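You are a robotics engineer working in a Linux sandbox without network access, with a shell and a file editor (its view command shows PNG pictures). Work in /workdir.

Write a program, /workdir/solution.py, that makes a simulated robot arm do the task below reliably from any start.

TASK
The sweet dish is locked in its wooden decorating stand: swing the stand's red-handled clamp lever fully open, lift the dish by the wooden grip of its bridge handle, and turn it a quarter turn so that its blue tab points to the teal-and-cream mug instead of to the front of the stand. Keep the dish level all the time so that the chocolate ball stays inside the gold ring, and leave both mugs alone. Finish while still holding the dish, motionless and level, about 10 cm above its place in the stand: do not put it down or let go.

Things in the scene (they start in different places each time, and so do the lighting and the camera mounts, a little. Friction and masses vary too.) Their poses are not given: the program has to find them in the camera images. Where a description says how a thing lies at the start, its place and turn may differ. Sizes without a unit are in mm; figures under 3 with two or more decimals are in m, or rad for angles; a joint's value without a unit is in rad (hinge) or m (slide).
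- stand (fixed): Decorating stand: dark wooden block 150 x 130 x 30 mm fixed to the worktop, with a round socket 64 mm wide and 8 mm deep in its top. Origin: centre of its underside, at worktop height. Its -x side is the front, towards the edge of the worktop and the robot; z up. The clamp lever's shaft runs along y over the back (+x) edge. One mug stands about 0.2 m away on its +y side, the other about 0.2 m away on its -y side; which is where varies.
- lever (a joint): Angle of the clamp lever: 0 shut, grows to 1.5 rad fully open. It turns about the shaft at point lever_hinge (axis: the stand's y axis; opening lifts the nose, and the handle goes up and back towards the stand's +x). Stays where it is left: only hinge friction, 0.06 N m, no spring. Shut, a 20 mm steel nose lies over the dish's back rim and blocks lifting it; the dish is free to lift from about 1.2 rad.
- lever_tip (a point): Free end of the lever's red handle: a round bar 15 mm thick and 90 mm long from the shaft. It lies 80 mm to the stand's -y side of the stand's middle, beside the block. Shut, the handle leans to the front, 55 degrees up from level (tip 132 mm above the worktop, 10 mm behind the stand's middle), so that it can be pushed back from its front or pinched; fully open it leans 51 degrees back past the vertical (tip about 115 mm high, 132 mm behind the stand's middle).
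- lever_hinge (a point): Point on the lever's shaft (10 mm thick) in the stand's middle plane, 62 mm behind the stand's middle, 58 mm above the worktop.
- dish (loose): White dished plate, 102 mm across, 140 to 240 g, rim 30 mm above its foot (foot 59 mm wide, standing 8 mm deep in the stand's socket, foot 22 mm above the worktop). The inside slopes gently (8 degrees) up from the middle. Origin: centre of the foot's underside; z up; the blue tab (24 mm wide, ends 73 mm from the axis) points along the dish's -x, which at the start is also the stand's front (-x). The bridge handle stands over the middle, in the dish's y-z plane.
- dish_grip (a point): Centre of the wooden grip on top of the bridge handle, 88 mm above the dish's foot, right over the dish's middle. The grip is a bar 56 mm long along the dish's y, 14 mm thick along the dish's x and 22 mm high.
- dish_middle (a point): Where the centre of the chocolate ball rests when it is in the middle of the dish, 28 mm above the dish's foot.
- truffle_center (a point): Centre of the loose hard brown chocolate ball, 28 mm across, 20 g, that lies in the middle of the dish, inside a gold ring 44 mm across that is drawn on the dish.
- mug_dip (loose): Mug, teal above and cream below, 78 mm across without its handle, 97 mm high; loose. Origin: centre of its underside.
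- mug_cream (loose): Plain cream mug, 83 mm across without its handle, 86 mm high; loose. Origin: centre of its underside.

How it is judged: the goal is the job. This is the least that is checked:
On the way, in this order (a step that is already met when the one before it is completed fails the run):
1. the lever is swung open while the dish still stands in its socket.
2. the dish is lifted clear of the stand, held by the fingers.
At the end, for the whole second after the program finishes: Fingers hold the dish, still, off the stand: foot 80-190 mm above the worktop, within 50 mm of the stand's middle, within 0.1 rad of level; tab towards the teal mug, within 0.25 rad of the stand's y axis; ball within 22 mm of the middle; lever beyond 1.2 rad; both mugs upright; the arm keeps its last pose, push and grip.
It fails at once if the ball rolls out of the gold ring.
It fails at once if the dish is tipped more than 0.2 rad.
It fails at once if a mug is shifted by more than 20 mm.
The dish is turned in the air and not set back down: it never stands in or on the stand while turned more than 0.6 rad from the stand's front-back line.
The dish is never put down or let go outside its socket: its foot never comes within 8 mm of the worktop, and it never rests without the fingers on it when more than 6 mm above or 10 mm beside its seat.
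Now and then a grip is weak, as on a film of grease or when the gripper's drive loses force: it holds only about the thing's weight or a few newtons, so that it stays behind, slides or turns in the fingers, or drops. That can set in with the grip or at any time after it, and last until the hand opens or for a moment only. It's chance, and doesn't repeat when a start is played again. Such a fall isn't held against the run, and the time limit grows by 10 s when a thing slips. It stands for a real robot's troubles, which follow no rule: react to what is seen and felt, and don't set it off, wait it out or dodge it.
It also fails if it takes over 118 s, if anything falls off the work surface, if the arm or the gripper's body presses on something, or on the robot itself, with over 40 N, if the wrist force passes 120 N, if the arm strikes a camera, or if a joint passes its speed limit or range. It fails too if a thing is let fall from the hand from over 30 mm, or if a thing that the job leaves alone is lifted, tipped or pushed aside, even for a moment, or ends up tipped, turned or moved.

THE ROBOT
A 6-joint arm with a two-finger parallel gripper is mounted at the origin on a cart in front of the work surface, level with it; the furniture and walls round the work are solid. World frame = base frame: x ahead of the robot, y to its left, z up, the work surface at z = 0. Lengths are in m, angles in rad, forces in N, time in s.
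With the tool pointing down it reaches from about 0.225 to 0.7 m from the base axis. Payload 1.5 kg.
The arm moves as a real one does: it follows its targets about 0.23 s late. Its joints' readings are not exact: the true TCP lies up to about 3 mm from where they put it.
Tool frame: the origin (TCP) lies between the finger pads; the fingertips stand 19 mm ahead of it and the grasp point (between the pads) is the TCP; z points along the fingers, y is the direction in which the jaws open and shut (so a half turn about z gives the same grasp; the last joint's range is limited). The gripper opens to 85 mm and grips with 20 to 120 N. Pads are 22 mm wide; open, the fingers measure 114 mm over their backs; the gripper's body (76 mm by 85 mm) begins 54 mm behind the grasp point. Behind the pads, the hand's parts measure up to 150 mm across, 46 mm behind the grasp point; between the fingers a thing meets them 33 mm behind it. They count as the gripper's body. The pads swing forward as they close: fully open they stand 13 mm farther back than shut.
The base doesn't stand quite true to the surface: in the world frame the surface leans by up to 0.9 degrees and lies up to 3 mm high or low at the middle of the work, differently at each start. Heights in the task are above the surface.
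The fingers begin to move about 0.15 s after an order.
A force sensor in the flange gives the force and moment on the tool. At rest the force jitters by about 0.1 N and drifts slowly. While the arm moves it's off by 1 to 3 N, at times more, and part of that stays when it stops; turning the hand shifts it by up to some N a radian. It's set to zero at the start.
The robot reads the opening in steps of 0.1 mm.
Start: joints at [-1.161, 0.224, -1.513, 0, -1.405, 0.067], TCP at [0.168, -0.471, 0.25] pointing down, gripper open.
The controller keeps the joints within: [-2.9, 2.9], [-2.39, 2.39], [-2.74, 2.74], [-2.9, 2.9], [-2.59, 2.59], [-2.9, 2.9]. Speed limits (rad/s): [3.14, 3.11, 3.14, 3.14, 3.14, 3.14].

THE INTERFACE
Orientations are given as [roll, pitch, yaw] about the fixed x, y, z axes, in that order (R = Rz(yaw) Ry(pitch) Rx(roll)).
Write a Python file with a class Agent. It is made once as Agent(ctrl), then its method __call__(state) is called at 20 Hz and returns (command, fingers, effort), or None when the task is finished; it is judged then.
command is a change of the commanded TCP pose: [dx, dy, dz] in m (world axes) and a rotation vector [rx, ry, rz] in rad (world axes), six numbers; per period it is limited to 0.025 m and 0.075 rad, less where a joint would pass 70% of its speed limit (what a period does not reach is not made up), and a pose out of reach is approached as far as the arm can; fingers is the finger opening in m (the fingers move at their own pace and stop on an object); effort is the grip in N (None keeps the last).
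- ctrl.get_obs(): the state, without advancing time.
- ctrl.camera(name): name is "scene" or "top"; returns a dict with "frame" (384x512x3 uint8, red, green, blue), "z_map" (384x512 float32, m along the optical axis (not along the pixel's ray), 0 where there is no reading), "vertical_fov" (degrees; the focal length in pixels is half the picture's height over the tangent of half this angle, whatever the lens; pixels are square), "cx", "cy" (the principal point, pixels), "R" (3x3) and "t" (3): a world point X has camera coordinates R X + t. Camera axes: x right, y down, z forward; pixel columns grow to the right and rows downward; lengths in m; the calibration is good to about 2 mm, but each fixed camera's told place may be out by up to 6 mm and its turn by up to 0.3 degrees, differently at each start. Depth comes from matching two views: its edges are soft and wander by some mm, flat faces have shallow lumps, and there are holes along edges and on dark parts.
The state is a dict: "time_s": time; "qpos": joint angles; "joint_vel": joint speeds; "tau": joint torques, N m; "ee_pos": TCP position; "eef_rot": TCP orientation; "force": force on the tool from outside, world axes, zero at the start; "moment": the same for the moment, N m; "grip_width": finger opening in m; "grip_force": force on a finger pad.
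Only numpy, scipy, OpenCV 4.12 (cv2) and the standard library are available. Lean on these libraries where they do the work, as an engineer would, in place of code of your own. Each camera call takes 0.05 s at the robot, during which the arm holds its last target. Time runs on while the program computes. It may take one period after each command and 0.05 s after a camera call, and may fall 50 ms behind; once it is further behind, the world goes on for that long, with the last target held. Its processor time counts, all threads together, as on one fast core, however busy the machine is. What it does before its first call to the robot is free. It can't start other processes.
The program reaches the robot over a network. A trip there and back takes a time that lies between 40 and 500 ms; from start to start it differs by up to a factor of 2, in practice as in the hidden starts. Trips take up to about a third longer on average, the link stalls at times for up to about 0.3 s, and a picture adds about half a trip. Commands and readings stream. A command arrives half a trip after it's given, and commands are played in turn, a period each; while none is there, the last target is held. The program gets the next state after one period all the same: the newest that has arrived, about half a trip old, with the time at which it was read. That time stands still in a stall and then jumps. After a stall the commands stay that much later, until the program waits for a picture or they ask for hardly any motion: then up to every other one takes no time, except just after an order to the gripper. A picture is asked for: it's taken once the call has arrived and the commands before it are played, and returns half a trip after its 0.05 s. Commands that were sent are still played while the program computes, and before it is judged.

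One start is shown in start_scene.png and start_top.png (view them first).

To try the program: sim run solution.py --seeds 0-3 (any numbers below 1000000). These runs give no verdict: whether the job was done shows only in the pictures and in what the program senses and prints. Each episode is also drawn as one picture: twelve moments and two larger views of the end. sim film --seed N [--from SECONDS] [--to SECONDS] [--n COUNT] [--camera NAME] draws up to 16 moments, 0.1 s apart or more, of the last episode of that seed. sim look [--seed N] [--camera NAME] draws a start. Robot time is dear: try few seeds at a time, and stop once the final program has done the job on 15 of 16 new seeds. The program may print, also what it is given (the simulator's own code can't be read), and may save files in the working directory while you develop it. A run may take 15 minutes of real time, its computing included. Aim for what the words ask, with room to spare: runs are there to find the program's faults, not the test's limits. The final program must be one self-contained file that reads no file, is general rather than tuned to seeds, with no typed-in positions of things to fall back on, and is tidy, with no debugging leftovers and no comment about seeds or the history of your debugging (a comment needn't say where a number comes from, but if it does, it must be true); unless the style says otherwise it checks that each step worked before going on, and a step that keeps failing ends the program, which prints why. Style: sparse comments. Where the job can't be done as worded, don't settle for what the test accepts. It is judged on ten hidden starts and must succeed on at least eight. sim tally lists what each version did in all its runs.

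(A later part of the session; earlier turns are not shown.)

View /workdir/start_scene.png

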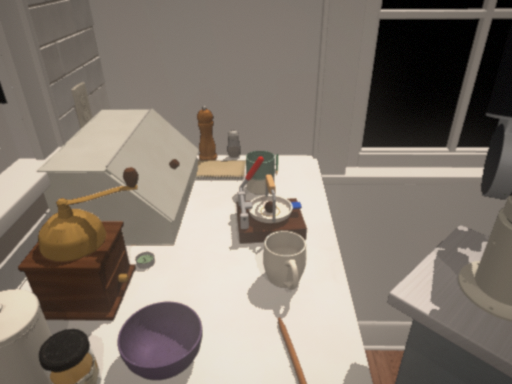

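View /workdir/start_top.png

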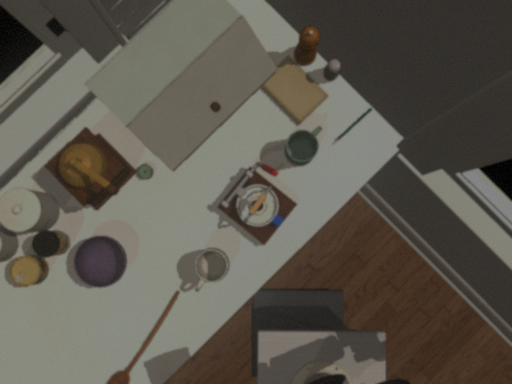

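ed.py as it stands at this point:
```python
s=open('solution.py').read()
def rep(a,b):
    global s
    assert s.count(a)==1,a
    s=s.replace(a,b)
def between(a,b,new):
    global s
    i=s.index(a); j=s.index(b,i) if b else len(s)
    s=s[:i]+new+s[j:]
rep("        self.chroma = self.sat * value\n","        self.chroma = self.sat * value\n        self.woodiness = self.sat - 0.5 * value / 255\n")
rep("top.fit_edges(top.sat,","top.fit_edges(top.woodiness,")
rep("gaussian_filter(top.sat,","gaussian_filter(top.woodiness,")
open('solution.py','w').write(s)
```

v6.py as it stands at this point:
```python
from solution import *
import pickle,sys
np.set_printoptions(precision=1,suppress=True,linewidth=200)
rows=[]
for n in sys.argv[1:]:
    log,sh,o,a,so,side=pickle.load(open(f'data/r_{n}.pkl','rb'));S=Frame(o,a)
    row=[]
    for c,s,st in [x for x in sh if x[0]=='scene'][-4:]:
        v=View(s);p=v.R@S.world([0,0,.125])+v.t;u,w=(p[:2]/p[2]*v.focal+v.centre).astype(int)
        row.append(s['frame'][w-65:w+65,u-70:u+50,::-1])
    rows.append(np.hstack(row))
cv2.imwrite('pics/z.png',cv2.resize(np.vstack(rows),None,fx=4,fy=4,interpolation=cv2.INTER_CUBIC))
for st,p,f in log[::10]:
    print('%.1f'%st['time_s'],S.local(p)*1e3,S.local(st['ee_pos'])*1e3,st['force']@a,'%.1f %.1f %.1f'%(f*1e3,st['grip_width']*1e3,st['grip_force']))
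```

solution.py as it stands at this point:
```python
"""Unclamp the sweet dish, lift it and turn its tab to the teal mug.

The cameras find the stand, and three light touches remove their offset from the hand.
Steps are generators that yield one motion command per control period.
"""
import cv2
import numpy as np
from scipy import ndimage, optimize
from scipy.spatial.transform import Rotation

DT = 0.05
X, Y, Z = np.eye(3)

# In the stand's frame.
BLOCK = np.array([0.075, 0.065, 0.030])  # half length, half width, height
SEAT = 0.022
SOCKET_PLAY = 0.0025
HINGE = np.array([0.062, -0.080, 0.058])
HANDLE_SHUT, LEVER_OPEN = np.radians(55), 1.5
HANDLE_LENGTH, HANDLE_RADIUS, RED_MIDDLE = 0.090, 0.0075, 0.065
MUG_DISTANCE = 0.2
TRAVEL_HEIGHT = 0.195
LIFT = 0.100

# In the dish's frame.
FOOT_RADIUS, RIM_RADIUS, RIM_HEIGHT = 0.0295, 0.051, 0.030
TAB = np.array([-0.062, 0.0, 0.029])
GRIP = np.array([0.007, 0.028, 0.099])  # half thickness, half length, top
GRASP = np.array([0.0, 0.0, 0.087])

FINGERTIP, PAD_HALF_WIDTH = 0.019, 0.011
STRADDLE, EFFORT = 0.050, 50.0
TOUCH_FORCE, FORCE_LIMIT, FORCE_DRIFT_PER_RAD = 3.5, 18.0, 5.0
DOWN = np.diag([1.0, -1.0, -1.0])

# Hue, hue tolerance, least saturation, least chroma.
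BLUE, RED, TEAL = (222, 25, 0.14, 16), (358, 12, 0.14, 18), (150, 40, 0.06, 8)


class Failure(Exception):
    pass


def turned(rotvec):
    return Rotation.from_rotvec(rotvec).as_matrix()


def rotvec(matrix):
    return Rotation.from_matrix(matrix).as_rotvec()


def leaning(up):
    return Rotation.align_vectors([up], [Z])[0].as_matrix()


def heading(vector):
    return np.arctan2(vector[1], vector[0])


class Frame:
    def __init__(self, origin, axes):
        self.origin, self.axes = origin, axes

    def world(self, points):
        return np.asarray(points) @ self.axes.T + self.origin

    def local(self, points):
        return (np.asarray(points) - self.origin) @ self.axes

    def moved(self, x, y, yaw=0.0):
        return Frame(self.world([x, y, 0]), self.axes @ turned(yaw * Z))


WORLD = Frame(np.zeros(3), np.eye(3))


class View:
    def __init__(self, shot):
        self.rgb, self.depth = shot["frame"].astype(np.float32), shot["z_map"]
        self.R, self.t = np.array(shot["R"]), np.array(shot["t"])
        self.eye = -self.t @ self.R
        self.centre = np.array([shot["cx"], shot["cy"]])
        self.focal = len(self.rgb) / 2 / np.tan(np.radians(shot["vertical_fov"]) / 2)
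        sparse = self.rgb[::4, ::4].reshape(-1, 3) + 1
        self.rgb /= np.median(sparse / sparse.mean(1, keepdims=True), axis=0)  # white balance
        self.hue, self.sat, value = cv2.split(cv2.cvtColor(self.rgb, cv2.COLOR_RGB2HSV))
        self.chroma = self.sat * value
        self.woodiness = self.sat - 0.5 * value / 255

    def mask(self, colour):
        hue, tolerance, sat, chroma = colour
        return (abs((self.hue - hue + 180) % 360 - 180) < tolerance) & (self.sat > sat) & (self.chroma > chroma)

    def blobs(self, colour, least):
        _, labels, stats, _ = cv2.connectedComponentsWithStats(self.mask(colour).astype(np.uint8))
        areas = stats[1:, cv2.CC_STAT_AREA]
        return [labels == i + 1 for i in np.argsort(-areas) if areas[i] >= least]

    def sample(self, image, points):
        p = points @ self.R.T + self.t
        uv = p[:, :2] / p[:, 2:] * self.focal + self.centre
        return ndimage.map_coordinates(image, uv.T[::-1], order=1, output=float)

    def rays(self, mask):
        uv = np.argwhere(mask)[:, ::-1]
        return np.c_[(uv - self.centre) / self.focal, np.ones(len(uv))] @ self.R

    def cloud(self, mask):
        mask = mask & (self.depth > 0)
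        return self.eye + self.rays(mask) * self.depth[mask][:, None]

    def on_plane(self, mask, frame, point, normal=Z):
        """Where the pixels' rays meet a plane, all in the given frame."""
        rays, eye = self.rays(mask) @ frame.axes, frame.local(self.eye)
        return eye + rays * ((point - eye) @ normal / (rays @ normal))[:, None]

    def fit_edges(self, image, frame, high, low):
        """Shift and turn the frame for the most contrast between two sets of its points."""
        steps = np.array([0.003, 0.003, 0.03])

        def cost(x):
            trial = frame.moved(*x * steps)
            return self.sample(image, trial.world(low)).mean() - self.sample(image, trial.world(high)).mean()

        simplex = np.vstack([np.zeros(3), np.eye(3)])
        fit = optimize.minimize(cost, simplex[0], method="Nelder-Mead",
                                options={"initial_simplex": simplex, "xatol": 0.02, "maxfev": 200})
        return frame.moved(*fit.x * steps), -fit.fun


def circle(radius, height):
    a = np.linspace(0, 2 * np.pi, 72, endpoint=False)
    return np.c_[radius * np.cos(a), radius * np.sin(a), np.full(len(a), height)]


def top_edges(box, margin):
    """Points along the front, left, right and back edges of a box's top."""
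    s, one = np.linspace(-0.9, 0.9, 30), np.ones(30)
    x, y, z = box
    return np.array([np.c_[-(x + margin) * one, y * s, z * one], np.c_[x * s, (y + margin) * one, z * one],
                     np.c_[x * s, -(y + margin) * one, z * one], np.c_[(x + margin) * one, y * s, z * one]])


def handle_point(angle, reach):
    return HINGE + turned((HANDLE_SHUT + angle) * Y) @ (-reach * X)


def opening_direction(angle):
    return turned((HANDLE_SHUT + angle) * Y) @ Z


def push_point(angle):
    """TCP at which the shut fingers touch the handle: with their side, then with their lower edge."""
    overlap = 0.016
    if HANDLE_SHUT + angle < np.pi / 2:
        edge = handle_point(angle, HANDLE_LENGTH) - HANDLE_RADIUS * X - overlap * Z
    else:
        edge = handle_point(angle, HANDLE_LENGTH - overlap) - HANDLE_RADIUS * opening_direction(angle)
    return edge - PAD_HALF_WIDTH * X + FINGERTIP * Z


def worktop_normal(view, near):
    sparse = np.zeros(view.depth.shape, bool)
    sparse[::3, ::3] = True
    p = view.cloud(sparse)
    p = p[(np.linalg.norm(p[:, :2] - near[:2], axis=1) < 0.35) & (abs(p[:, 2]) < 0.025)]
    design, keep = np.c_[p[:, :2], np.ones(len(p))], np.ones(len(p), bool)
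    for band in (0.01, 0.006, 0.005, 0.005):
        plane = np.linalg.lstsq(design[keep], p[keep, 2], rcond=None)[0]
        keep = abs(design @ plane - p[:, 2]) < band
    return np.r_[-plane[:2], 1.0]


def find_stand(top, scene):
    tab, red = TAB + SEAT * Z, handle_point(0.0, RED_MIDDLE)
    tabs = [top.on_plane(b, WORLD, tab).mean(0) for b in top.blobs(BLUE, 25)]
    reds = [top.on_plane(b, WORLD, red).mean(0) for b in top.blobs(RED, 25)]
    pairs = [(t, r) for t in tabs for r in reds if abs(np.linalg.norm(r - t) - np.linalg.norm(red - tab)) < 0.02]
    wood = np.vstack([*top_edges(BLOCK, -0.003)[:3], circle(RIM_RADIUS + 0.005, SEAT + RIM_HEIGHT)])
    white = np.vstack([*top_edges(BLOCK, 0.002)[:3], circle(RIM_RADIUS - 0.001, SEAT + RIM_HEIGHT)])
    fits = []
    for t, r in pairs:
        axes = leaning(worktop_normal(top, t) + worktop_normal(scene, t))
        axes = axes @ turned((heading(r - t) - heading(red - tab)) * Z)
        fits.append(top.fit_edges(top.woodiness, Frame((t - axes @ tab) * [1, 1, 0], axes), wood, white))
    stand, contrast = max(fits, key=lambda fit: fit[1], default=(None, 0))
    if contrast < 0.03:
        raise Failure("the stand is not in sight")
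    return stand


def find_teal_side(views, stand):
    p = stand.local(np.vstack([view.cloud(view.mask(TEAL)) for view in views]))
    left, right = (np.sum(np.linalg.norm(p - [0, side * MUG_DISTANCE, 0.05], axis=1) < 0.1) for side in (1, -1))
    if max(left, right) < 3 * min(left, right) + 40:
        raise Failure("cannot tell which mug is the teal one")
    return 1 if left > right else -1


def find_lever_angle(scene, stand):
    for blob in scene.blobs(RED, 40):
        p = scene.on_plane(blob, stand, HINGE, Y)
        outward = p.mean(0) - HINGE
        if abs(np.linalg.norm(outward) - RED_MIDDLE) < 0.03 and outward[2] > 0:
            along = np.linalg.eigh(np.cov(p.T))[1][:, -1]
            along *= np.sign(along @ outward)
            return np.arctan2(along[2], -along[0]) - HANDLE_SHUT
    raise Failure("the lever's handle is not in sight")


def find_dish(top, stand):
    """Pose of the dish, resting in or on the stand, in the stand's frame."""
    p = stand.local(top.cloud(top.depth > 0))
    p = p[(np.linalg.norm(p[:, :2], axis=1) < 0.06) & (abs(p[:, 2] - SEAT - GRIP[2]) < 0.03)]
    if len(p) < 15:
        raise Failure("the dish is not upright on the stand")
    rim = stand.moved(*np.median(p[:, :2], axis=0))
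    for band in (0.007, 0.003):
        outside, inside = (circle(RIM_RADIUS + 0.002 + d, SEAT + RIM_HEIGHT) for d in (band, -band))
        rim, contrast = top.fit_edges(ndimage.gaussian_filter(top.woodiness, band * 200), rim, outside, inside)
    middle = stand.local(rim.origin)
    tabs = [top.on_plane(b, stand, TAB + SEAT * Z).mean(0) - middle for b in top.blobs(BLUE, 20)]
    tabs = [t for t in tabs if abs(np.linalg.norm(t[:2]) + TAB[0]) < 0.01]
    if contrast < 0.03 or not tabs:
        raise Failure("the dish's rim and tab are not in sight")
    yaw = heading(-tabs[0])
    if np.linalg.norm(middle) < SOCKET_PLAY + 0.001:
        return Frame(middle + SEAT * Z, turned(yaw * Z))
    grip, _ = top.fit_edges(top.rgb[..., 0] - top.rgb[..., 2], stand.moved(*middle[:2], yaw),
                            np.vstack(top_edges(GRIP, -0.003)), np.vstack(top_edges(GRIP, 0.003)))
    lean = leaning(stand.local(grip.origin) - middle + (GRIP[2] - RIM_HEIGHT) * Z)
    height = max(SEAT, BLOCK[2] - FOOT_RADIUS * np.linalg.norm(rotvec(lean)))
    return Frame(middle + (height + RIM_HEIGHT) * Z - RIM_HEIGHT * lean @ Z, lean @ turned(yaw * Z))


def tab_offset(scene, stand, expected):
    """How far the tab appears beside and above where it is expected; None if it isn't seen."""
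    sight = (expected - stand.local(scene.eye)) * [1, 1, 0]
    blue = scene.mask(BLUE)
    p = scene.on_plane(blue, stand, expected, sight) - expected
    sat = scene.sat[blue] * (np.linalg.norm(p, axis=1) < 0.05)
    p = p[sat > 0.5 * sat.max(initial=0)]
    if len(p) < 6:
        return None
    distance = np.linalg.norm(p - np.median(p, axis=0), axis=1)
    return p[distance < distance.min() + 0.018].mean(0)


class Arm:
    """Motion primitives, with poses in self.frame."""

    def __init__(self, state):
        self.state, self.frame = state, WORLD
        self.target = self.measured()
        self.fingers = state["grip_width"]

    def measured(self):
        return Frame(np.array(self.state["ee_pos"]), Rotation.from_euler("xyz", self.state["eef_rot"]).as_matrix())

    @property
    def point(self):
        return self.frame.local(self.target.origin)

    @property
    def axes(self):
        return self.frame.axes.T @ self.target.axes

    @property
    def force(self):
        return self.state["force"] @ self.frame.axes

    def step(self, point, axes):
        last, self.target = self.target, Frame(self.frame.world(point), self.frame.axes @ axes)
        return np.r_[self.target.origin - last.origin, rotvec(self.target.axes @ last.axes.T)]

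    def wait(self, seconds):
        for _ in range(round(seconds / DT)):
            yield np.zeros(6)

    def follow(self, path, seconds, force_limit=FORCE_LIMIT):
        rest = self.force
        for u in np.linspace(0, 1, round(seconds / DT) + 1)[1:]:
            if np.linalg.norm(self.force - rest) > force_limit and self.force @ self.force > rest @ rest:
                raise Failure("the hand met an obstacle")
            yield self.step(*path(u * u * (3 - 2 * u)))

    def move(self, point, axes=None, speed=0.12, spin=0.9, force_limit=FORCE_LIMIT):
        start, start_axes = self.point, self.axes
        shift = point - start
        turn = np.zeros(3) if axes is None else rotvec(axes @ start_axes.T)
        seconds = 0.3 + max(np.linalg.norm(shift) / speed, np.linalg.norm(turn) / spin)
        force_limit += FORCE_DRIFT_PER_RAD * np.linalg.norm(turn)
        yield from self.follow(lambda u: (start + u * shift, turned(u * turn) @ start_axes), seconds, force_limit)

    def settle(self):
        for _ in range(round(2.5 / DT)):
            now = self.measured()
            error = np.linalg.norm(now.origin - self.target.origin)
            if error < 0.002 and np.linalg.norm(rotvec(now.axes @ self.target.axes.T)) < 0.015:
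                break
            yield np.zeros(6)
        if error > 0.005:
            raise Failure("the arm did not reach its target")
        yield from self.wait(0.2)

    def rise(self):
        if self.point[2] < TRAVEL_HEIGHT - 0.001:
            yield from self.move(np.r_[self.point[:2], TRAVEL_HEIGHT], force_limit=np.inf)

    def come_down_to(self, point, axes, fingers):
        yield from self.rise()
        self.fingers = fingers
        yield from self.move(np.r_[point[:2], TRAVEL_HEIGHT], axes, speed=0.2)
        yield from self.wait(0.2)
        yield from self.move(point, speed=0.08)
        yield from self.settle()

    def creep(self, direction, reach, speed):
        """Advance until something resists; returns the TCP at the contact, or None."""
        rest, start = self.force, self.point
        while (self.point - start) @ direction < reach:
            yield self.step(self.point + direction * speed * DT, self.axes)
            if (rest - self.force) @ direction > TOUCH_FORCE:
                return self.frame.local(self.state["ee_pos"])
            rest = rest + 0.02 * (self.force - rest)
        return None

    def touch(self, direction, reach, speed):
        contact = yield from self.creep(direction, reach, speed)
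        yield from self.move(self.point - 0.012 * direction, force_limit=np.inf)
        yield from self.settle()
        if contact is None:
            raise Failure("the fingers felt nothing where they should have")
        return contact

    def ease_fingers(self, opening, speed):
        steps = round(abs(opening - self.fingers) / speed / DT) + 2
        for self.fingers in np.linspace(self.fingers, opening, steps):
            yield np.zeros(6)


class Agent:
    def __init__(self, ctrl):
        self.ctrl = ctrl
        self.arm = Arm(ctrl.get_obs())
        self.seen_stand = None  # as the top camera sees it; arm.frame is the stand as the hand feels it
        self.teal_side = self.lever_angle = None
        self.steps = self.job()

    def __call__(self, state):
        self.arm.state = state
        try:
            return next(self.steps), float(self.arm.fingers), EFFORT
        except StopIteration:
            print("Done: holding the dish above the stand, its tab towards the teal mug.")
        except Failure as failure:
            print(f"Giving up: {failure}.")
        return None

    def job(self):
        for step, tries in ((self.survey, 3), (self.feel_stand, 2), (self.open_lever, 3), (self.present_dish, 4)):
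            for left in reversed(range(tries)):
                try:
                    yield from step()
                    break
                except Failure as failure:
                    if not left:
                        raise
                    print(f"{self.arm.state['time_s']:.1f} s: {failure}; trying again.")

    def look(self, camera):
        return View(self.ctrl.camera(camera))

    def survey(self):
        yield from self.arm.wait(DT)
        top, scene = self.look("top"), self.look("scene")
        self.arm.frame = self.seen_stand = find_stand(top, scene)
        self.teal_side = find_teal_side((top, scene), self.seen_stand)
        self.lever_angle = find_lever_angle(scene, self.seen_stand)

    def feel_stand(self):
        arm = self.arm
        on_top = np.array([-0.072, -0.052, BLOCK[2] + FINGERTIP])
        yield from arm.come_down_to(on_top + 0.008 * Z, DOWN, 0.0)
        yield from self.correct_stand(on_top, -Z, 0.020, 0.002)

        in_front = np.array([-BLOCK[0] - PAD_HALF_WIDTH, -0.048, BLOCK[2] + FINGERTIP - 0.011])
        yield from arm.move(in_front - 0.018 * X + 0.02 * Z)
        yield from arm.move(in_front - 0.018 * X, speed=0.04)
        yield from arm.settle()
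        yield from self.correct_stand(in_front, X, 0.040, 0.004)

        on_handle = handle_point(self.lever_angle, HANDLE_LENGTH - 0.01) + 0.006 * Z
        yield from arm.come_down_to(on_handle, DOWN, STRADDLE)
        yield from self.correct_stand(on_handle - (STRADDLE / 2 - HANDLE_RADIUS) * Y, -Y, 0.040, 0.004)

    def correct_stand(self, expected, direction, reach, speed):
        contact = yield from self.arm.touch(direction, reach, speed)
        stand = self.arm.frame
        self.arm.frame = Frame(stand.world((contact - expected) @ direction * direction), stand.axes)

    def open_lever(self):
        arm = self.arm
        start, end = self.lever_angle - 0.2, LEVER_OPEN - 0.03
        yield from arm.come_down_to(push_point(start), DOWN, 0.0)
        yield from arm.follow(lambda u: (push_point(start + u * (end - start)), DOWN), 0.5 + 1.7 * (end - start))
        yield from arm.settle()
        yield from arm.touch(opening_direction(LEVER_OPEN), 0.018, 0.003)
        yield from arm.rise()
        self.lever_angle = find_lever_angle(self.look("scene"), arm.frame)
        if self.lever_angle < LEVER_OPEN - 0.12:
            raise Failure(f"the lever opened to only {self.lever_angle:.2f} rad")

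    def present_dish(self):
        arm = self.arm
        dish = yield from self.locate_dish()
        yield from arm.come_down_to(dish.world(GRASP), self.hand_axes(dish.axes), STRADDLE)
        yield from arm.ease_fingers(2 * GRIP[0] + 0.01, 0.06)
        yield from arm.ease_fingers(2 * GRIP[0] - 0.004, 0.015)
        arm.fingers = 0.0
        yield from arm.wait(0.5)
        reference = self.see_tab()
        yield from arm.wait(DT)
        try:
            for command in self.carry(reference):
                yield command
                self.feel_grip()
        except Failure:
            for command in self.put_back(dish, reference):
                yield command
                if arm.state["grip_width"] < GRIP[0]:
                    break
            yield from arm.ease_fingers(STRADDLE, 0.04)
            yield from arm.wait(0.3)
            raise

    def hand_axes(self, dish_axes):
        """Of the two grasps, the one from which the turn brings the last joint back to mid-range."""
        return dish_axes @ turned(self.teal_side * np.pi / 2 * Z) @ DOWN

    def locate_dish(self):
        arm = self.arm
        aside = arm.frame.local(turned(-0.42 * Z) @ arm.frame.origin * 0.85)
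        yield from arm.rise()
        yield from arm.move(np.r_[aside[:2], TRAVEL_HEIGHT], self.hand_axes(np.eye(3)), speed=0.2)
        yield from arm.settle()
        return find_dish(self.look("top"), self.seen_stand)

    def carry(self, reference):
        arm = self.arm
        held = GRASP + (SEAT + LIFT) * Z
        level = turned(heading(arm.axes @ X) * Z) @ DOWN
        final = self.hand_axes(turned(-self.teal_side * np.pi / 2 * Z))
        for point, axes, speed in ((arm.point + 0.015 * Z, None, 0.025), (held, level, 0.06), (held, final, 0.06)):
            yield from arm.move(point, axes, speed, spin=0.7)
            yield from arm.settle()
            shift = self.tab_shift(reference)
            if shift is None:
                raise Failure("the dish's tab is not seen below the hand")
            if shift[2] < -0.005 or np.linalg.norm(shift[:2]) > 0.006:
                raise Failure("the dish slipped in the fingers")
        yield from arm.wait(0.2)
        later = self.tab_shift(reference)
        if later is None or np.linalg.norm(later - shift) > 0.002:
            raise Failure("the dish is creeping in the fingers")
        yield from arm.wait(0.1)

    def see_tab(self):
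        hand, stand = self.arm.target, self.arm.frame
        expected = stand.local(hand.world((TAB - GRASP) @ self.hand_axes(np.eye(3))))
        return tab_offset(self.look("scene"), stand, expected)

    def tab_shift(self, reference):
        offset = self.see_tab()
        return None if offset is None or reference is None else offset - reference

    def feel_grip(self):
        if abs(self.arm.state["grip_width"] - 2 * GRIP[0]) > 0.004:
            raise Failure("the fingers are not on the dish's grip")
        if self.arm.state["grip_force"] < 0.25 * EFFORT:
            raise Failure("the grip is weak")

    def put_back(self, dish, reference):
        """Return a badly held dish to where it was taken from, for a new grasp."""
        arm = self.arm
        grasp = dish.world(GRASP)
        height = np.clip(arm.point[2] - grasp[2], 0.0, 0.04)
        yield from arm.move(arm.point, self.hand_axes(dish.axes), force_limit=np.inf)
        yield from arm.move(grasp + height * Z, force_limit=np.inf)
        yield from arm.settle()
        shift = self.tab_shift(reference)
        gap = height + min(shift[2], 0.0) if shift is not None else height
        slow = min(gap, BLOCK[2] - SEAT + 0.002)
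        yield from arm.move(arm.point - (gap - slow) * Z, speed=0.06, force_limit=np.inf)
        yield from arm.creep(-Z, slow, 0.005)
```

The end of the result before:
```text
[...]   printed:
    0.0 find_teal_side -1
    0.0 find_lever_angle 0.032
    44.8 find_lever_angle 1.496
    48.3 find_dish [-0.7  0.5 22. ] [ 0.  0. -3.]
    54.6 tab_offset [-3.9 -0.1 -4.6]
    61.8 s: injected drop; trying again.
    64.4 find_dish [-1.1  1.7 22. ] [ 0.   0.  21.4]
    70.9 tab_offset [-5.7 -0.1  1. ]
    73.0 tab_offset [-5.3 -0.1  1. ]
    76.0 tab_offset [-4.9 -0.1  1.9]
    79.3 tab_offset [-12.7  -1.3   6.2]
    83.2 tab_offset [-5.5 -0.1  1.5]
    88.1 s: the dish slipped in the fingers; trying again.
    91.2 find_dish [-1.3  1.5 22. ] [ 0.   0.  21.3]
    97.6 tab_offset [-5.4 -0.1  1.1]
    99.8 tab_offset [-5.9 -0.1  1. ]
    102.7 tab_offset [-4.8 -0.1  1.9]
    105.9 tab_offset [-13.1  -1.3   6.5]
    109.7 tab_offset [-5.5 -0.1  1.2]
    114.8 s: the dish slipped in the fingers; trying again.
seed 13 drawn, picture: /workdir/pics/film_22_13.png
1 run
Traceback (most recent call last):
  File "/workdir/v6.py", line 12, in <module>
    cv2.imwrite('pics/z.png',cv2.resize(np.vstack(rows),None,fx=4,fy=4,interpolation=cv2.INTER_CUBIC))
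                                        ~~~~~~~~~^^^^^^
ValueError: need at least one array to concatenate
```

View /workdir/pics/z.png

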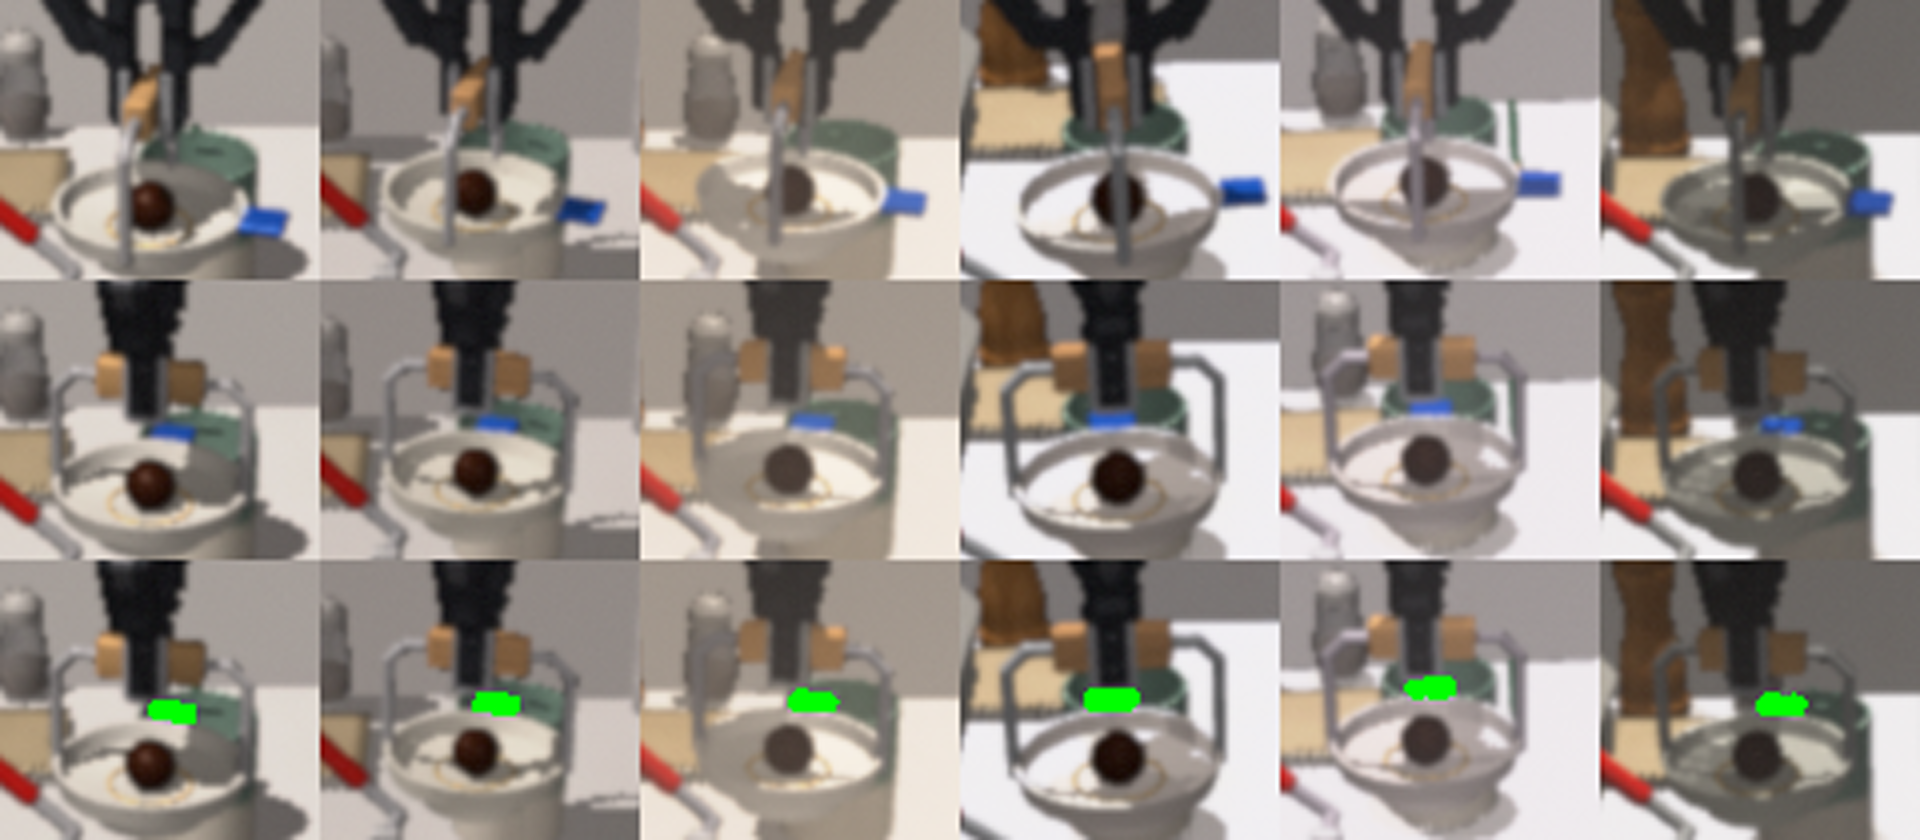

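```bash
cd /workdir; sim film --seed 13 --from 64.4 --to 79.6 --n 2 | tee o.txt; cp $(grep -o '/workdir.*png' o.txt) pics/z.png
```

View /workdir/pics/z.png

```text
picture: /workdir/pics/part_0_13.png
```

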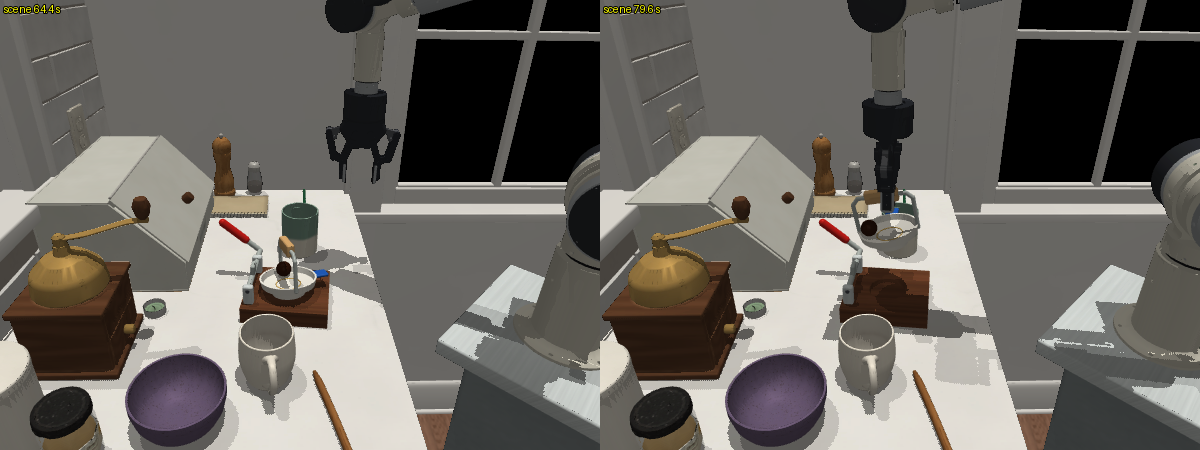

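```bash
cd /workdir; cat edh.py > ed.py; cat >> ed.py <<'E'
rep("    rim = stand.moved(*np.median(p[:, :2], axis=0))\n","    bridge = np.median(p[:, :2], axis=0)\n    rim = stand.moved(*bridge)\n")
between("    if np.linalg.norm(middle) < SOCKET_PLAY","    return Frame(middle + (height",'''    warmth = top.rgb[..., 0] - top.rgb[..., 2]
    inside, outside = (np.vstack(top_edges(GRIP, margin)) for margin in (-0.003, 0.003))
    fits = [top.fit_edges(warmth, stand.moved(*start, yaw), inside, outside) for start in (bridge, middle[:2])]
    grip, _ = max(fits, key=lambda fit: fit[1])
    lean = leaning(stand.local(grip.origin) - middle + (GRIP[2] - RIM_HEIGHT) * Z)
    tilt = np.linalg.norm(rotvec(lean))
    if tilt < 0.07 and np.linalg.norm(middle) < 2 * SOCKET_PLAY:
        return Frame(middle + SEAT * Z, turned(yaw * Z))
    height = max(SEAT, BLOCK[2] - FOOT_RADIUS * tilt)
''')
open('solution.py','w').write(s)
E
python3 ed.py; cat > v10.py <<'E'
import solution
from solution import *
import pickle,glob
L=leaning
def l(u): print(np.round(u*1e3,1));return L(u)
solution.leaning=l
for f in sorted(glob.glob('data/r_*')):
    log,sh,o,a,so,side=pickle.load(open(f,'rb'))
    for c,s,_ in sh[1:]:
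        if c=='top': find_dish(View(s),Frame(so,a))
E
python3 v10.py; python3 v9.py | tail -13; cat solution.py dev_tail.py inj2.py > dev2.py; sim run dev2.py --seeds 13 | tee o.txt; python3 v6.py $(grep -oE '[0-9]+ offset' o.txt | cut -d' ' -f1) >/dev/null
```

View /workdir/pics/z.png

```text
[ 1.6 -0.1 69. ]
[ 1.3 -0.4 69. ]
[ 1.4 -0.6 69. ]
[ 0.9 -0.7 69. ]
[ 0.8 -0.8 69. ]
[ 0.7 -0.9 69. ]
[ 1.3 -0.7 69. ]
[ 0.6 -1.  69. ]
[ 1.3 -0.1 69. ]
[ 0.8  0.1 69. ]
[ 1.4  0.3 69. ]
[ 0.6 -0.4 69. ]
[ 2.2  0.1 69. ]
[ 1.1  0.1 69. ]
sx sy syaw lev0 lev1 dx dy dtilt lat vert creep
0 9 
 [-0.5 -0.1 -0.1  1.4 84.6 -1.5 -0.2  0.   0.2  1.5  0. ] 
 [-0.1  0.3  0.1  7.6 87.9  0.1  0.7  0.   2.1  4.9  0.9]
0.05 18 
 [-0.7 -0.7 -0.5  1.5 84.  -1.1 -0.6  0.   0.2  1.2  0. ] 
 [ 0.1  0.5  0.4  7.4 87.5  0.5  1.7  0.   2.5  4.8  1.1]
0.1 18 
 [-0.8 -0.6 -0.4  1.2 84.9 -1.3 -1.   0.   0.2  0.2  0. ] 
 [ 0.7  0.9  0.6  7.4 87.4  0.4  1.4  0.   2.3  4.8  0.9]
0.2 16 
 [-0.8 -1.2 -1.   0.1 84.5 -1.4 -0.8  0.   0.2  0.8  0. ] 
 [ 0.4  1.   1.1  6.7 87.6  1.   1.9  0.   2.5  4.4  1.1]
seed 13: ran (82.26 s)
  peaks (forces smoothed over 0.04 s; joint_speed as a share of its limit): {'wrist_N': 18.68, 'joint_speed': 0.29}
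  printed:
    0.0 find_teal_side -1
    0.0 find_lever_angle 0.032
    44.8 find_lever_angle 1.496
    48.3 find_dish [-0.7  0.5 22. ] [ 0.  0. -3.]
    54.6 tab_offset [-3.9 -0.1 -4.6]
    61.8 s: injected drop; trying again.
    64.4 find_dish [-3.3  6.5 25.2] [10.   2.5 21.3]
    70.8 tab_offset [-5.  -0.1 -2.4]
    72.9 tab_offset [-4.8 -0.1 -2.4]
    75.9 tab_offset [-4.7 -0.1 -1.1]
    79.3 tab_offset [-8.6 -0.9  0.9]
    80.0 tab_offset [-8.1 -0.8  0.6]
    Done: holding the dish above the stand, its tab towards the teal mug.
    2012741 offset [-2.6 -1.6  1.8] w 0.0133 f 48.7 q6 1.60
seed 13 drawn, picture: /workdir/pics/film_23_13.png
1 run
```

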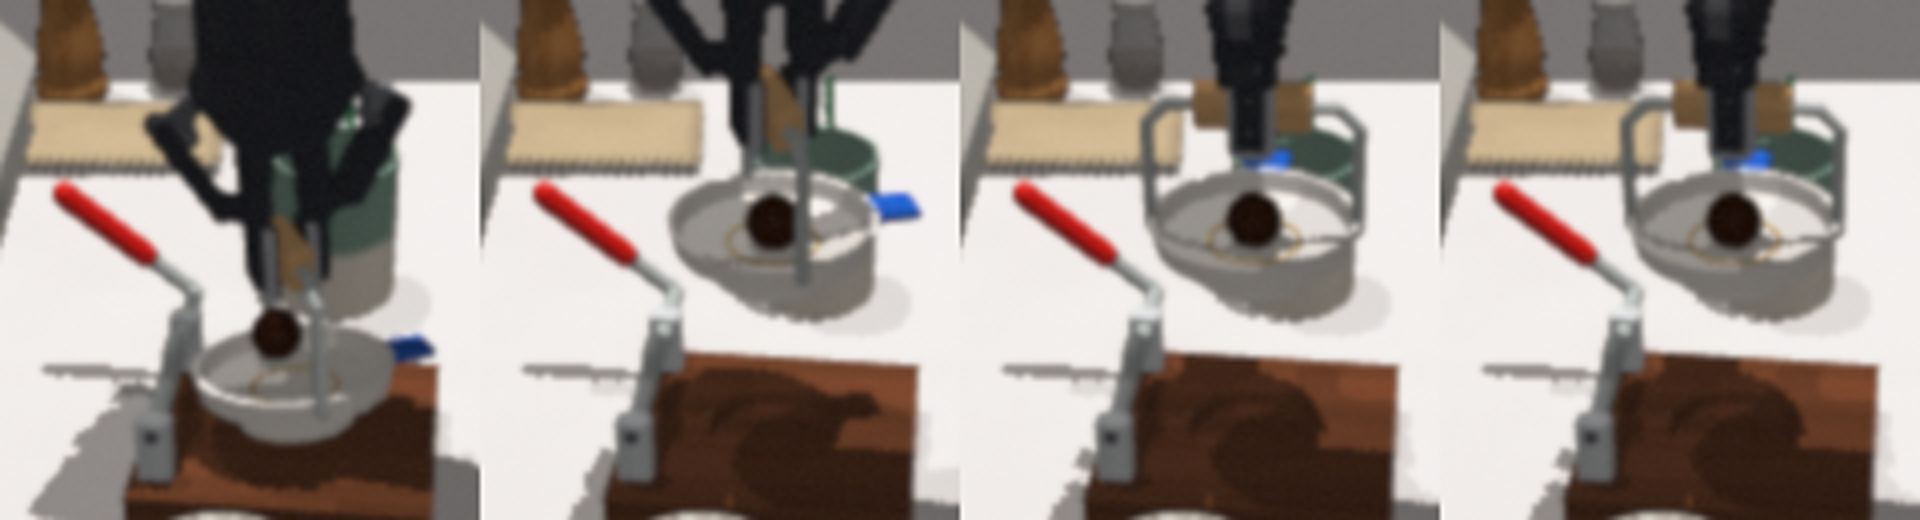

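```bash
cd /workdir; cat edh.py > ed.py; cat >> ed.py <<'E'
rep("    grip, _ = max(fits, key=lambda fit: fit[1])\n    lean = leaning(stand.local(grip.origin) - middle","    grip = stand.local(max(fits, key=lambda fit: fit[1])[0].origin)\n    lean = leaning(grip - middle")
rep("Frame(middle + SEAT * Z,","Frame((middle + grip) / 2 + SEAT * Z,")
open('solution.py','w').write(s)
E
python3 ed.py; python3 v9.py | tail -13 | head -4; sed -n '/^class Agent/,$p' solution.py; sim run solution.py --seeds 100-107
```

```text
sx sy syaw lev0 lev1 dx dy dtilt lat vert creep
0 9 
 [-0.5 -0.1 -0.1  1.4 84.6 -0.8 -0.6  0.   0.1  1.6  0. ] 
 [-0.1  0.3  0.1  7.6 87.9  1.2  0.7  0.   1.5  5.1  0.9]
class Agent:
    def __init__(self, ctrl):
        self.ctrl = ctrl
        self.arm = Arm(ctrl.get_obs())
        self.seen_stand = None  # as the top camera sees it; arm.frame is the stand as the hand feels it
        self.teal_side = self.lever_angle = None
        self.steps = self.job()

    def __call__(self, state):
        self.arm.state = state
        try:
            return next(self.steps), float(self.arm.fingers), EFFORT
        except StopIteration:
            print("Done: holding the dish above the stand, its tab towards the teal mug.")
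        except Failure as failure:
            print(f"Giving up: {failure}.")
        return None

    def job(self):
        for step, tries in ((self.survey, 3), (self.feel_stand, 2), (self.open_lever, 3), (self.present_dish, 4)):
            for left in reversed(range(tries)):
                try:
                    yield from step()
                    break
                except Failure as failure:
                    if not left:
                        raise
                    print(f"{self.arm.state['time_s']:.1f} s: {failure}; trying again.")

    def look(self, camera):
        return View(self.ctrl.camera(camera))

    def survey(self):
        yield from self.arm.wait(DT)
        top, scene = self.look("top"), self.look("scene")
        self.arm.frame = self.seen_stand = find_stand(top, scene)
        self.teal_side = find_teal_side((top, scene), self.seen_stand)
        self.lever_angle = find_lever_angle(scene, self.seen_stand)

    def feel_stand(self):
        arm = self.arm
        on_top = np.array([-0.072, -0.052, BLOCK[2] + FINGERTIP])
        yield from arm.come_down_to(on_top + 0.008 * Z, DOWN, 0.0)
        yield from self.correct_stand(on_top, -Z, 0.020, 0.002)

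        in_front = np.array([-BLOCK[0] - PAD_HALF_WIDTH, -0.048, BLOCK[2] + FINGERTIP - 0.011])
        yield from arm.move(in_front - 0.018 * X + 0.02 * Z)
        yield from arm.move(in_front - 0.018 * X, speed=0.04)
        yield from arm.settle()
        yield from self.correct_stand(in_front, X, 0.040, 0.004)

        on_handle = handle_point(self.lever_angle, HANDLE_LENGTH - 0.01) + 0.006 * Z
        yield from arm.come_down_to(on_handle, DOWN, STRADDLE)
        yield from self.correct_stand(on_handle - (STRADDLE / 2 - HANDLE_RADIUS) * Y, -Y, 0.040, 0.004)

    def correct_stand(self, expected, direction, reach, speed):
        contact = yield from self.arm.touch(direction, reach, speed)
        stand = self.arm.frame
        self.arm.frame = Frame(stand.world((contact - expected) @ direction * direction), stand.axes)

    def open_lever(self):
        arm = self.arm
        start, end = self.lever_angle - 0.2, LEVER_OPEN - 0.03
        yield from arm.come_down_to(push_point(start), DOWN, 0.0)
        yield from arm.follow(lambda u: (push_point(start + u * (end - start)), DOWN), 0.5 + 1.7 * (end - start))
        yield from arm.settle()
        yield from arm.touch(opening_direction(LEVER_OPEN), 0.018, 0.003)
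        yield from arm.rise()
        self.lever_angle = find_lever_angle(self.look("scene"), arm.frame)
        if self.lever_angle < LEVER_OPEN - 0.12:
            raise Failure(f"the lever opened to only {self.lever_angle:.2f} rad")

    def present_dish(self):
        arm = self.arm
        dish = yield from self.locate_dish()
        yield from arm.come_down_to(dish.world(GRASP), self.hand_axes(dish.axes), STRADDLE)
        yield from arm.ease_fingers(2 * GRIP[0] + 0.01, 0.06)
        yield from arm.ease_fingers(2 * GRIP[0] - 0.004, 0.015)
        arm.fingers = 0.0
        yield from arm.wait(0.5)
        reference = self.see_tab()
        yield from arm.wait(DT)
        try:
            for command in self.carry(reference):
                yield command
                self.feel_grip()
        except Failure:
            for command in self.put_back(dish, reference):
                yield command
                if arm.state["grip_width"] < GRIP[0]:
                    break
            yield from arm.ease_fingers(STRADDLE, 0.04)
            yield from arm.wait(0.3)
            raise

    def hand_axes(self, dish_axes):
        """Of the two grasps, the one from which the turn brings the last joint back to mid-range."""
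        return dish_axes @ turned(self.teal_side * np.pi / 2 * Z) @ DOWN

    def locate_dish(self):
        arm = self.arm
        aside = arm.frame.local(turned(-0.42 * Z) @ arm.frame.origin * 0.85)
        yield from arm.rise()
        yield from arm.move(np.r_[aside[:2], TRAVEL_HEIGHT], self.hand_axes(np.eye(3)), speed=0.2)
        yield from arm.settle()
        return find_dish(self.look("top"), self.seen_stand)

    def carry(self, reference):
        arm = self.arm
        held = GRASP + (SEAT + LIFT) * Z
        level = turned(heading(arm.axes @ X) * Z) @ DOWN
        final = self.hand_axes(turned(-self.teal_side * np.pi / 2 * Z))
        for point, axes, speed in ((arm.point + 0.015 * Z, None, 0.025), (held, level, 0.06), (held, final, 0.06)):
            yield from arm.move(point, axes, speed, spin=0.7)
            yield from arm.settle()
            shift = self.tab_shift(reference)
            if shift is None:
                raise Failure("the dish's tab is not seen below the hand")
            if shift[2] < -0.005 or np.linalg.norm(shift[:2]) > 0.006:
                raise Failure("the dish slipped in the fingers")
        yield from arm.wait(0.2)
        later = self.tab_shift(reference)
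        if later is None or np.linalg.norm(later - shift) > 0.002:
            raise Failure("the dish is creeping in the fingers")
        yield from arm.wait(0.1)

    def see_tab(self):
        hand, stand = self.arm.target, self.arm.frame
        expected = stand.local(hand.world((TAB - GRASP) @ self.hand_axes(np.eye(3))))
        return tab_offset(self.look("scene"), stand, expected)

    def tab_shift(self, reference):
        offset = self.see_tab()
        return None if offset is None or reference is None else offset - reference

    def feel_grip(self):
        if abs(self.arm.state["grip_width"] - 2 * GRIP[0]) > 0.004:
            raise Failure("the fingers are not on the dish's grip")
        if self.arm.state["grip_force"] < 0.25 * EFFORT:
            raise Failure("the grip is weak")

    def put_back(self, dish, reference):
        """Return a badly held dish to where it was taken from, for a new grasp."""
        arm = self.arm
        grasp = dish.world(GRASP)
        height = np.clip(arm.point[2] - grasp[2], 0.0, 0.04)
        yield from arm.move(arm.point, self.hand_axes(dish.axes), force_limit=np.inf)
        yield from arm.move(grasp + height * Z, force_limit=np.inf)
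        yield from arm.settle()
        shift = self.tab_shift(reference)
        gap = height + min(shift[2], 0.0) if shift is not None else height
        slow = min(gap, BLOCK[2] - SEAT + 0.002)
        yield from arm.move(arm.point - (gap - slow) * Z, speed=0.06, force_limit=np.inf)
        yield from arm.creep(-Z, slow, 0.005)
seed 100: ran (72.34 s)
  peaks (forces smoothed over 0.04 s; joint_speed as a share of its limit): {'wrist_N': 22.76, 'joint_speed': 0.29}
  printed:
    Done: holding the dish above the stand, its tab towards the teal mug.
seed 101: ran (76.4 s)
  peaks (forces smoothed over 0.04 s; joint_speed as a share of its limit): {'wrist_N': 20.82, 'joint_speed': 0.28}
  printed:
    Done: holding the dish above the stand, its tab towards the teal mug.
seed 102: ran (65.58 s)
  peaks (forces smoothed over 0.04 s; joint_speed as a share of its limit): {'wrist_N': 18.05, 'joint_speed': 0.28}
  printed:
    Done: holding the dish above the stand, its tab towards the teal mug.
seed 103: ran (68.93 s)
  peaks (forces smoothed over 0.04 s; joint_speed as a share of its limit): {'wrist_N': 19.21, 'joint_speed': 0.29}
  printed:
    Done: holding the dish above the stand, its tab towards the teal mug.
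seed 104: ran (70.88 s)
  peaks (forces smoothed over 0.04 s; joint_speed as a share of its limit): {'wrist_N': 18.27, 'joint_speed': 0.29}
  printed:
    Done: holding the dish above the stand, its tab towards the teal mug.
seed 105: ran (64.82 s)
  peaks (forces smoothed over 0.04 s; joint_speed as a share of its limit): {'wrist_N': 17.39, 'joint_speed': 0.42}
  printed:
    Done: holding the dish above the stand, its tab towards the teal mug.
seed 106: ran (75.14 s)
  peaks (forces smoothed over 0.04 s; joint_speed as a share of its limit): {'wrist_N': 21.51, 'joint_speed': 0.43}
  printed:
    Done: holding the dish above the stand, its tab towards the teal mug.
seed 107: ran (67.14 s)
  peaks (forces smoothed over 0.04 s; joint_speed as a share of its limit): {'wrist_N': 16.67, 'joint_speed': 0.42}
  printed:
    Done: holding the dish above the stand, its tab towards the teal mug.
seed 100 drawn, picture: /workdir/pics/film_31_100.png
seed 101 drawn, picture: /workdir/pics/film_31_101.png
seed 102 drawn, picture: /workdir/pics/film_31_102.png
seed 103 drawn, picture: /workdir/pics/film_31_103.png
seed 104 drawn, picture: /workdir/pics/film_31_104.png
seed 105 drawn, picture: /workdir/pics/film_31_105.png
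seed 106 drawn, picture: /workdir/pics/film_31_106.png
seed 107 drawn, picture: /workdir/pics/film_31_107.png
8 run
```

```bash
cd /workdir; sim run solution.py --seeds 108-115 | grep -v drawn; cat > v11.py <<'E'
import cv2,glob,numpy as np
t=[]
for s in range(100,116):
    im=cv2.imread(sorted(glob.glob(f'pics/film_*_{s}.png'))[-1])
    a=cv2.resize(im[75:190,115:215],(200,230),interpolation=cv2.INTER_CUBIC);b=im[825:1055,830:1030]
    x=cv2.resize(np.hstack([a,b]),None,fx=1.25,fy=1.25,interpolation=cv2.INTER_CUBIC);cv2.putText(x,str(s),(3,18),0,.6,(0,255,255),2);t.append(x)
cv2.imwrite('pics/z.png',np.vstack([np.hstack(t[i:i+4]) for i in range(0,16,4)]))
E
python3 v11.py; sim tally
```

View /workdir/pics/z.png

```text
seed 108: ran (68.92 s)
  peaks (forces smoothed over 0.04 s; joint_speed as a share of its limit): {'wrist_N': 19.13, 'joint_speed': 0.28}
  printed:
    Done: holding the dish above the stand, its tab towards the teal mug.
seed 109: ran (67.13 s)
  peaks (forces smoothed over 0.04 s; joint_speed as a share of its limit): {'wrist_N': 19.07, 'joint_speed': 0.42}
  printed:
    Done: holding the dish above the stand, its tab towards the teal mug.
seed 110: ran (78.28 s)
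  peaks (forces smoothed over 0.04 s; joint_speed as a share of its limit): {'wrist_N': 23.45, 'joint_speed': 0.3}
  printed:
    Done: holding the dish above the stand, its tab towards the teal mug.
seed 111: ran (64.93 s)
  peaks (forces smoothed over 0.04 s; joint_speed as a share of its limit): {'wrist_N': 15.02, 'joint_speed': 0.41}
  printed:
    Done: holding the dish above the stand, its tab towards the teal mug.
seed 112: ran (75.13 s)
  peaks (forces smoothed over 0.04 s; joint_speed as a share of its limit): {'wrist_N': 22.4, 'joint_speed': 0.29}
  printed:
    Done: holding the dish above the stand, its tab towards the teal mug.
seed 113: ran (63.78 s)
  peaks (forces smoothed over 0.04 s; joint_speed as a share of its limit): {'wrist_N': 16.14, 'joint_speed': 0.29}
  printed:
    Done: holding the dish above the stand, its tab towards the teal mug.
seed 114: ran (78.51 s)
  peaks (forces smoothed over 0.04 s; joint_speed as a share of its limit): {'wrist_N': 21.83, 'joint_speed': 0.42}
  printed:
    Done: holding the dish above the stand, its tab towards the teal mug.
seed 115: ran (71.53 s)
  peaks (forces smoothed over 0.04 s; joint_speed as a share of its limit): {'wrist_N': 22.25, 'joint_speed': 0.29}
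  printed:
    Done: holding the dish above the stand, its tab towards the teal mug.
8 run
version 1, probe.py: 6 runs, on seeds 0-5; peak wrist force 0 N, highest fall 0 mm, largest shift of a thing to be left alone 0 mm
version 2, exp.py: 1 runs, on seeds 2; peak wrist force 35 N, highest fall 0 mm, largest shift of a thing to be left alone 0 mm
version 3, dev.py: 2 runs, on seeds 0-1; peak wrist force 21 N, highest fall 0 mm, largest shift of a thing to be left alone 0 mm
version 4, dev.py: 6 runs, on seeds 2-7; peak wrist force 23 N, highest fall 0 mm, largest shift of a thing to be left alone 0 mm
version 5, dev2.py: 1 runs, on seeds 8; peak wrist force 19 N, highest fall 1 mm, largest shift of a thing to be left alone 0 mm
version 6, dev.py: 4 runs, on seeds 9-12; peak wrist force 23 N, highest fall 0 mm, largest shift of a thing to be left alone 0 mm
version 7, dev2.py: 1 runs, on seeds 12; peak wrist force 21 N, highest fall 1 mm, largest shift of a thing to be left alone 0 mm
version 8, dev2.py: 1 runs, on seeds 13; peak wrist force 19 N, highest fall 3 mm, largest shift of a thing to be left alone 0 mm
version 9, dev2.py: 1 runs, on seeds 13; peak wrist force 19 N, highest fall 3 mm, largest shift of a thing to be left alone 0 mm
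version 10, solution.py as it stands: 16 runs, on seeds 100-115; peak wrist force 23 N, highest fall 0 mm, largest shift of a thing to be left alone 0 mm
```

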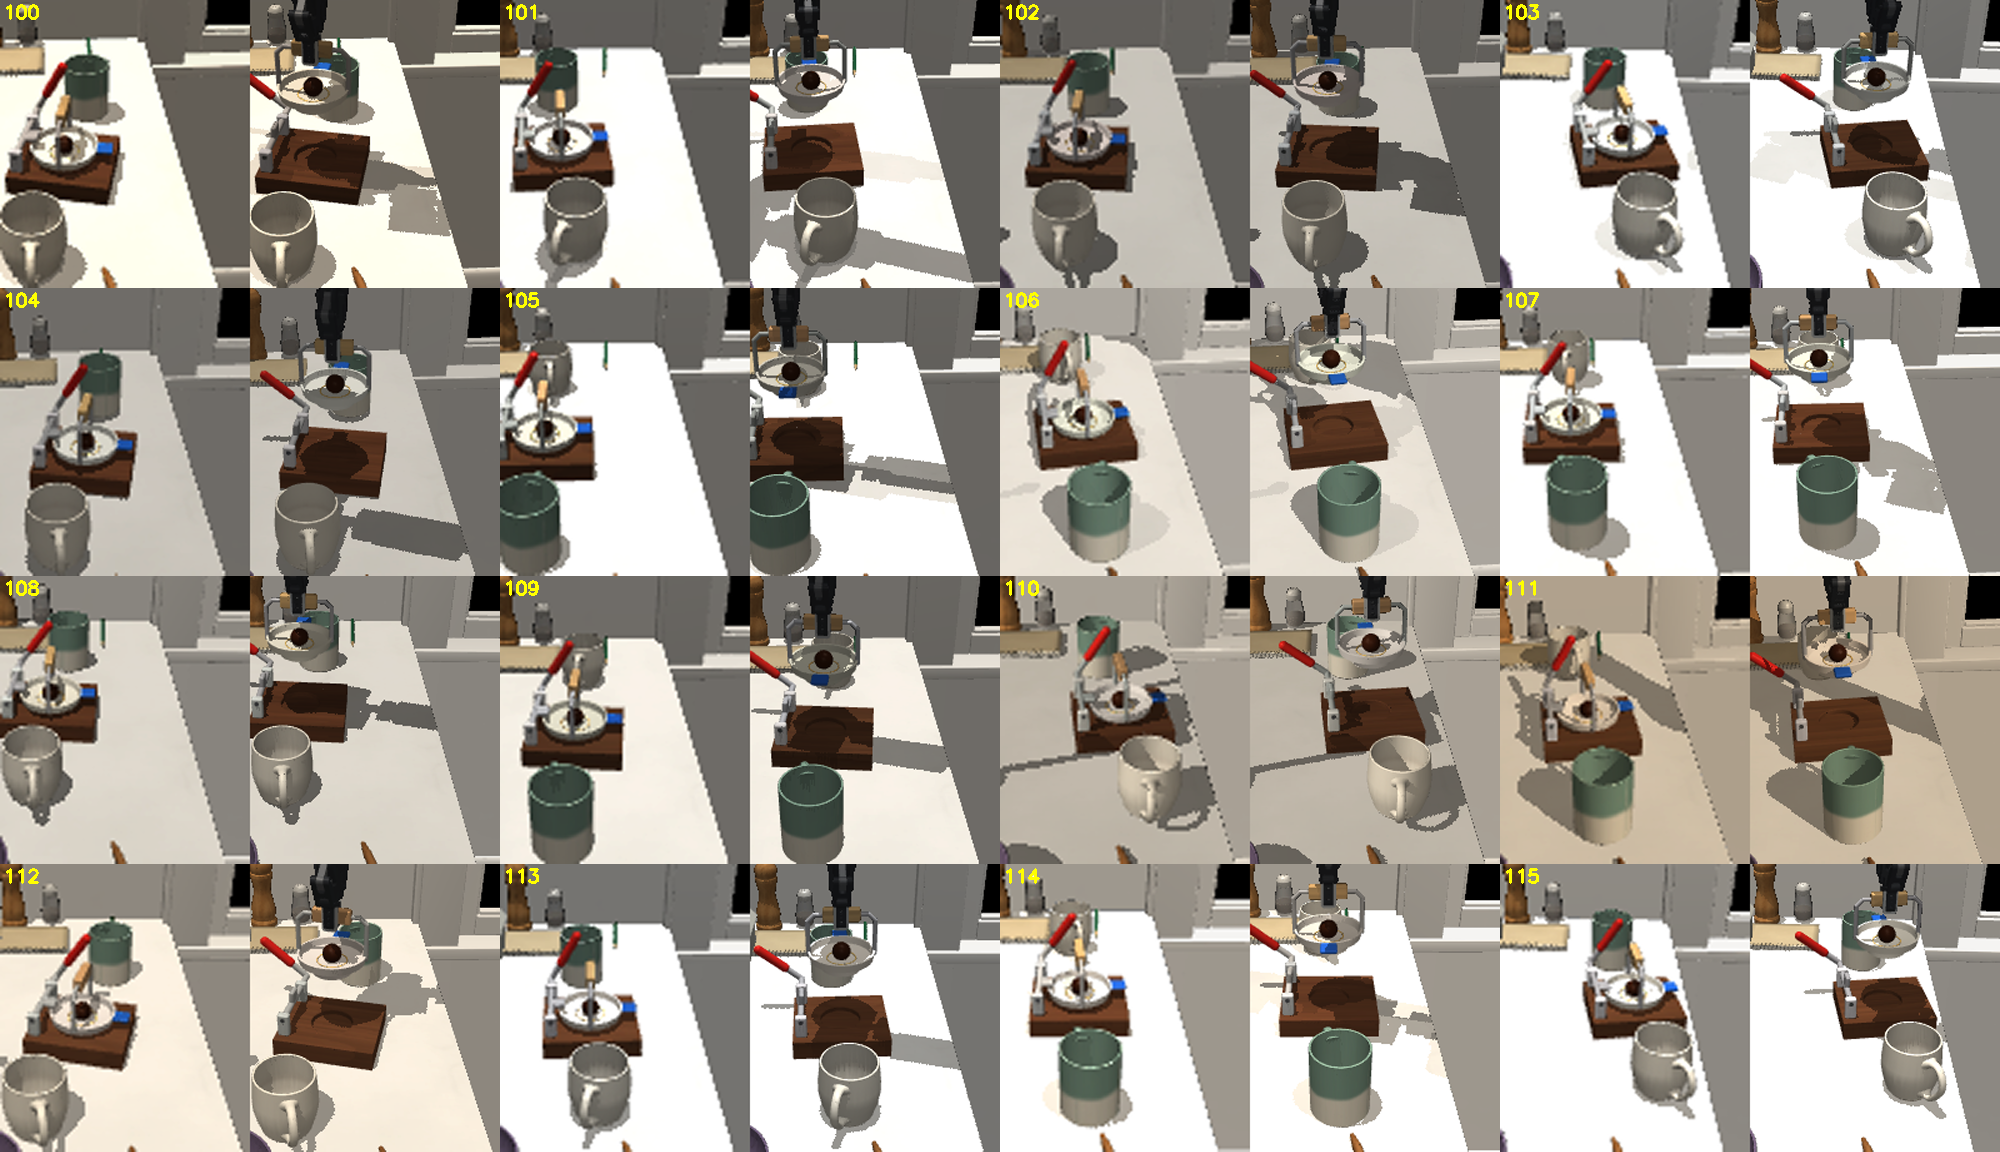

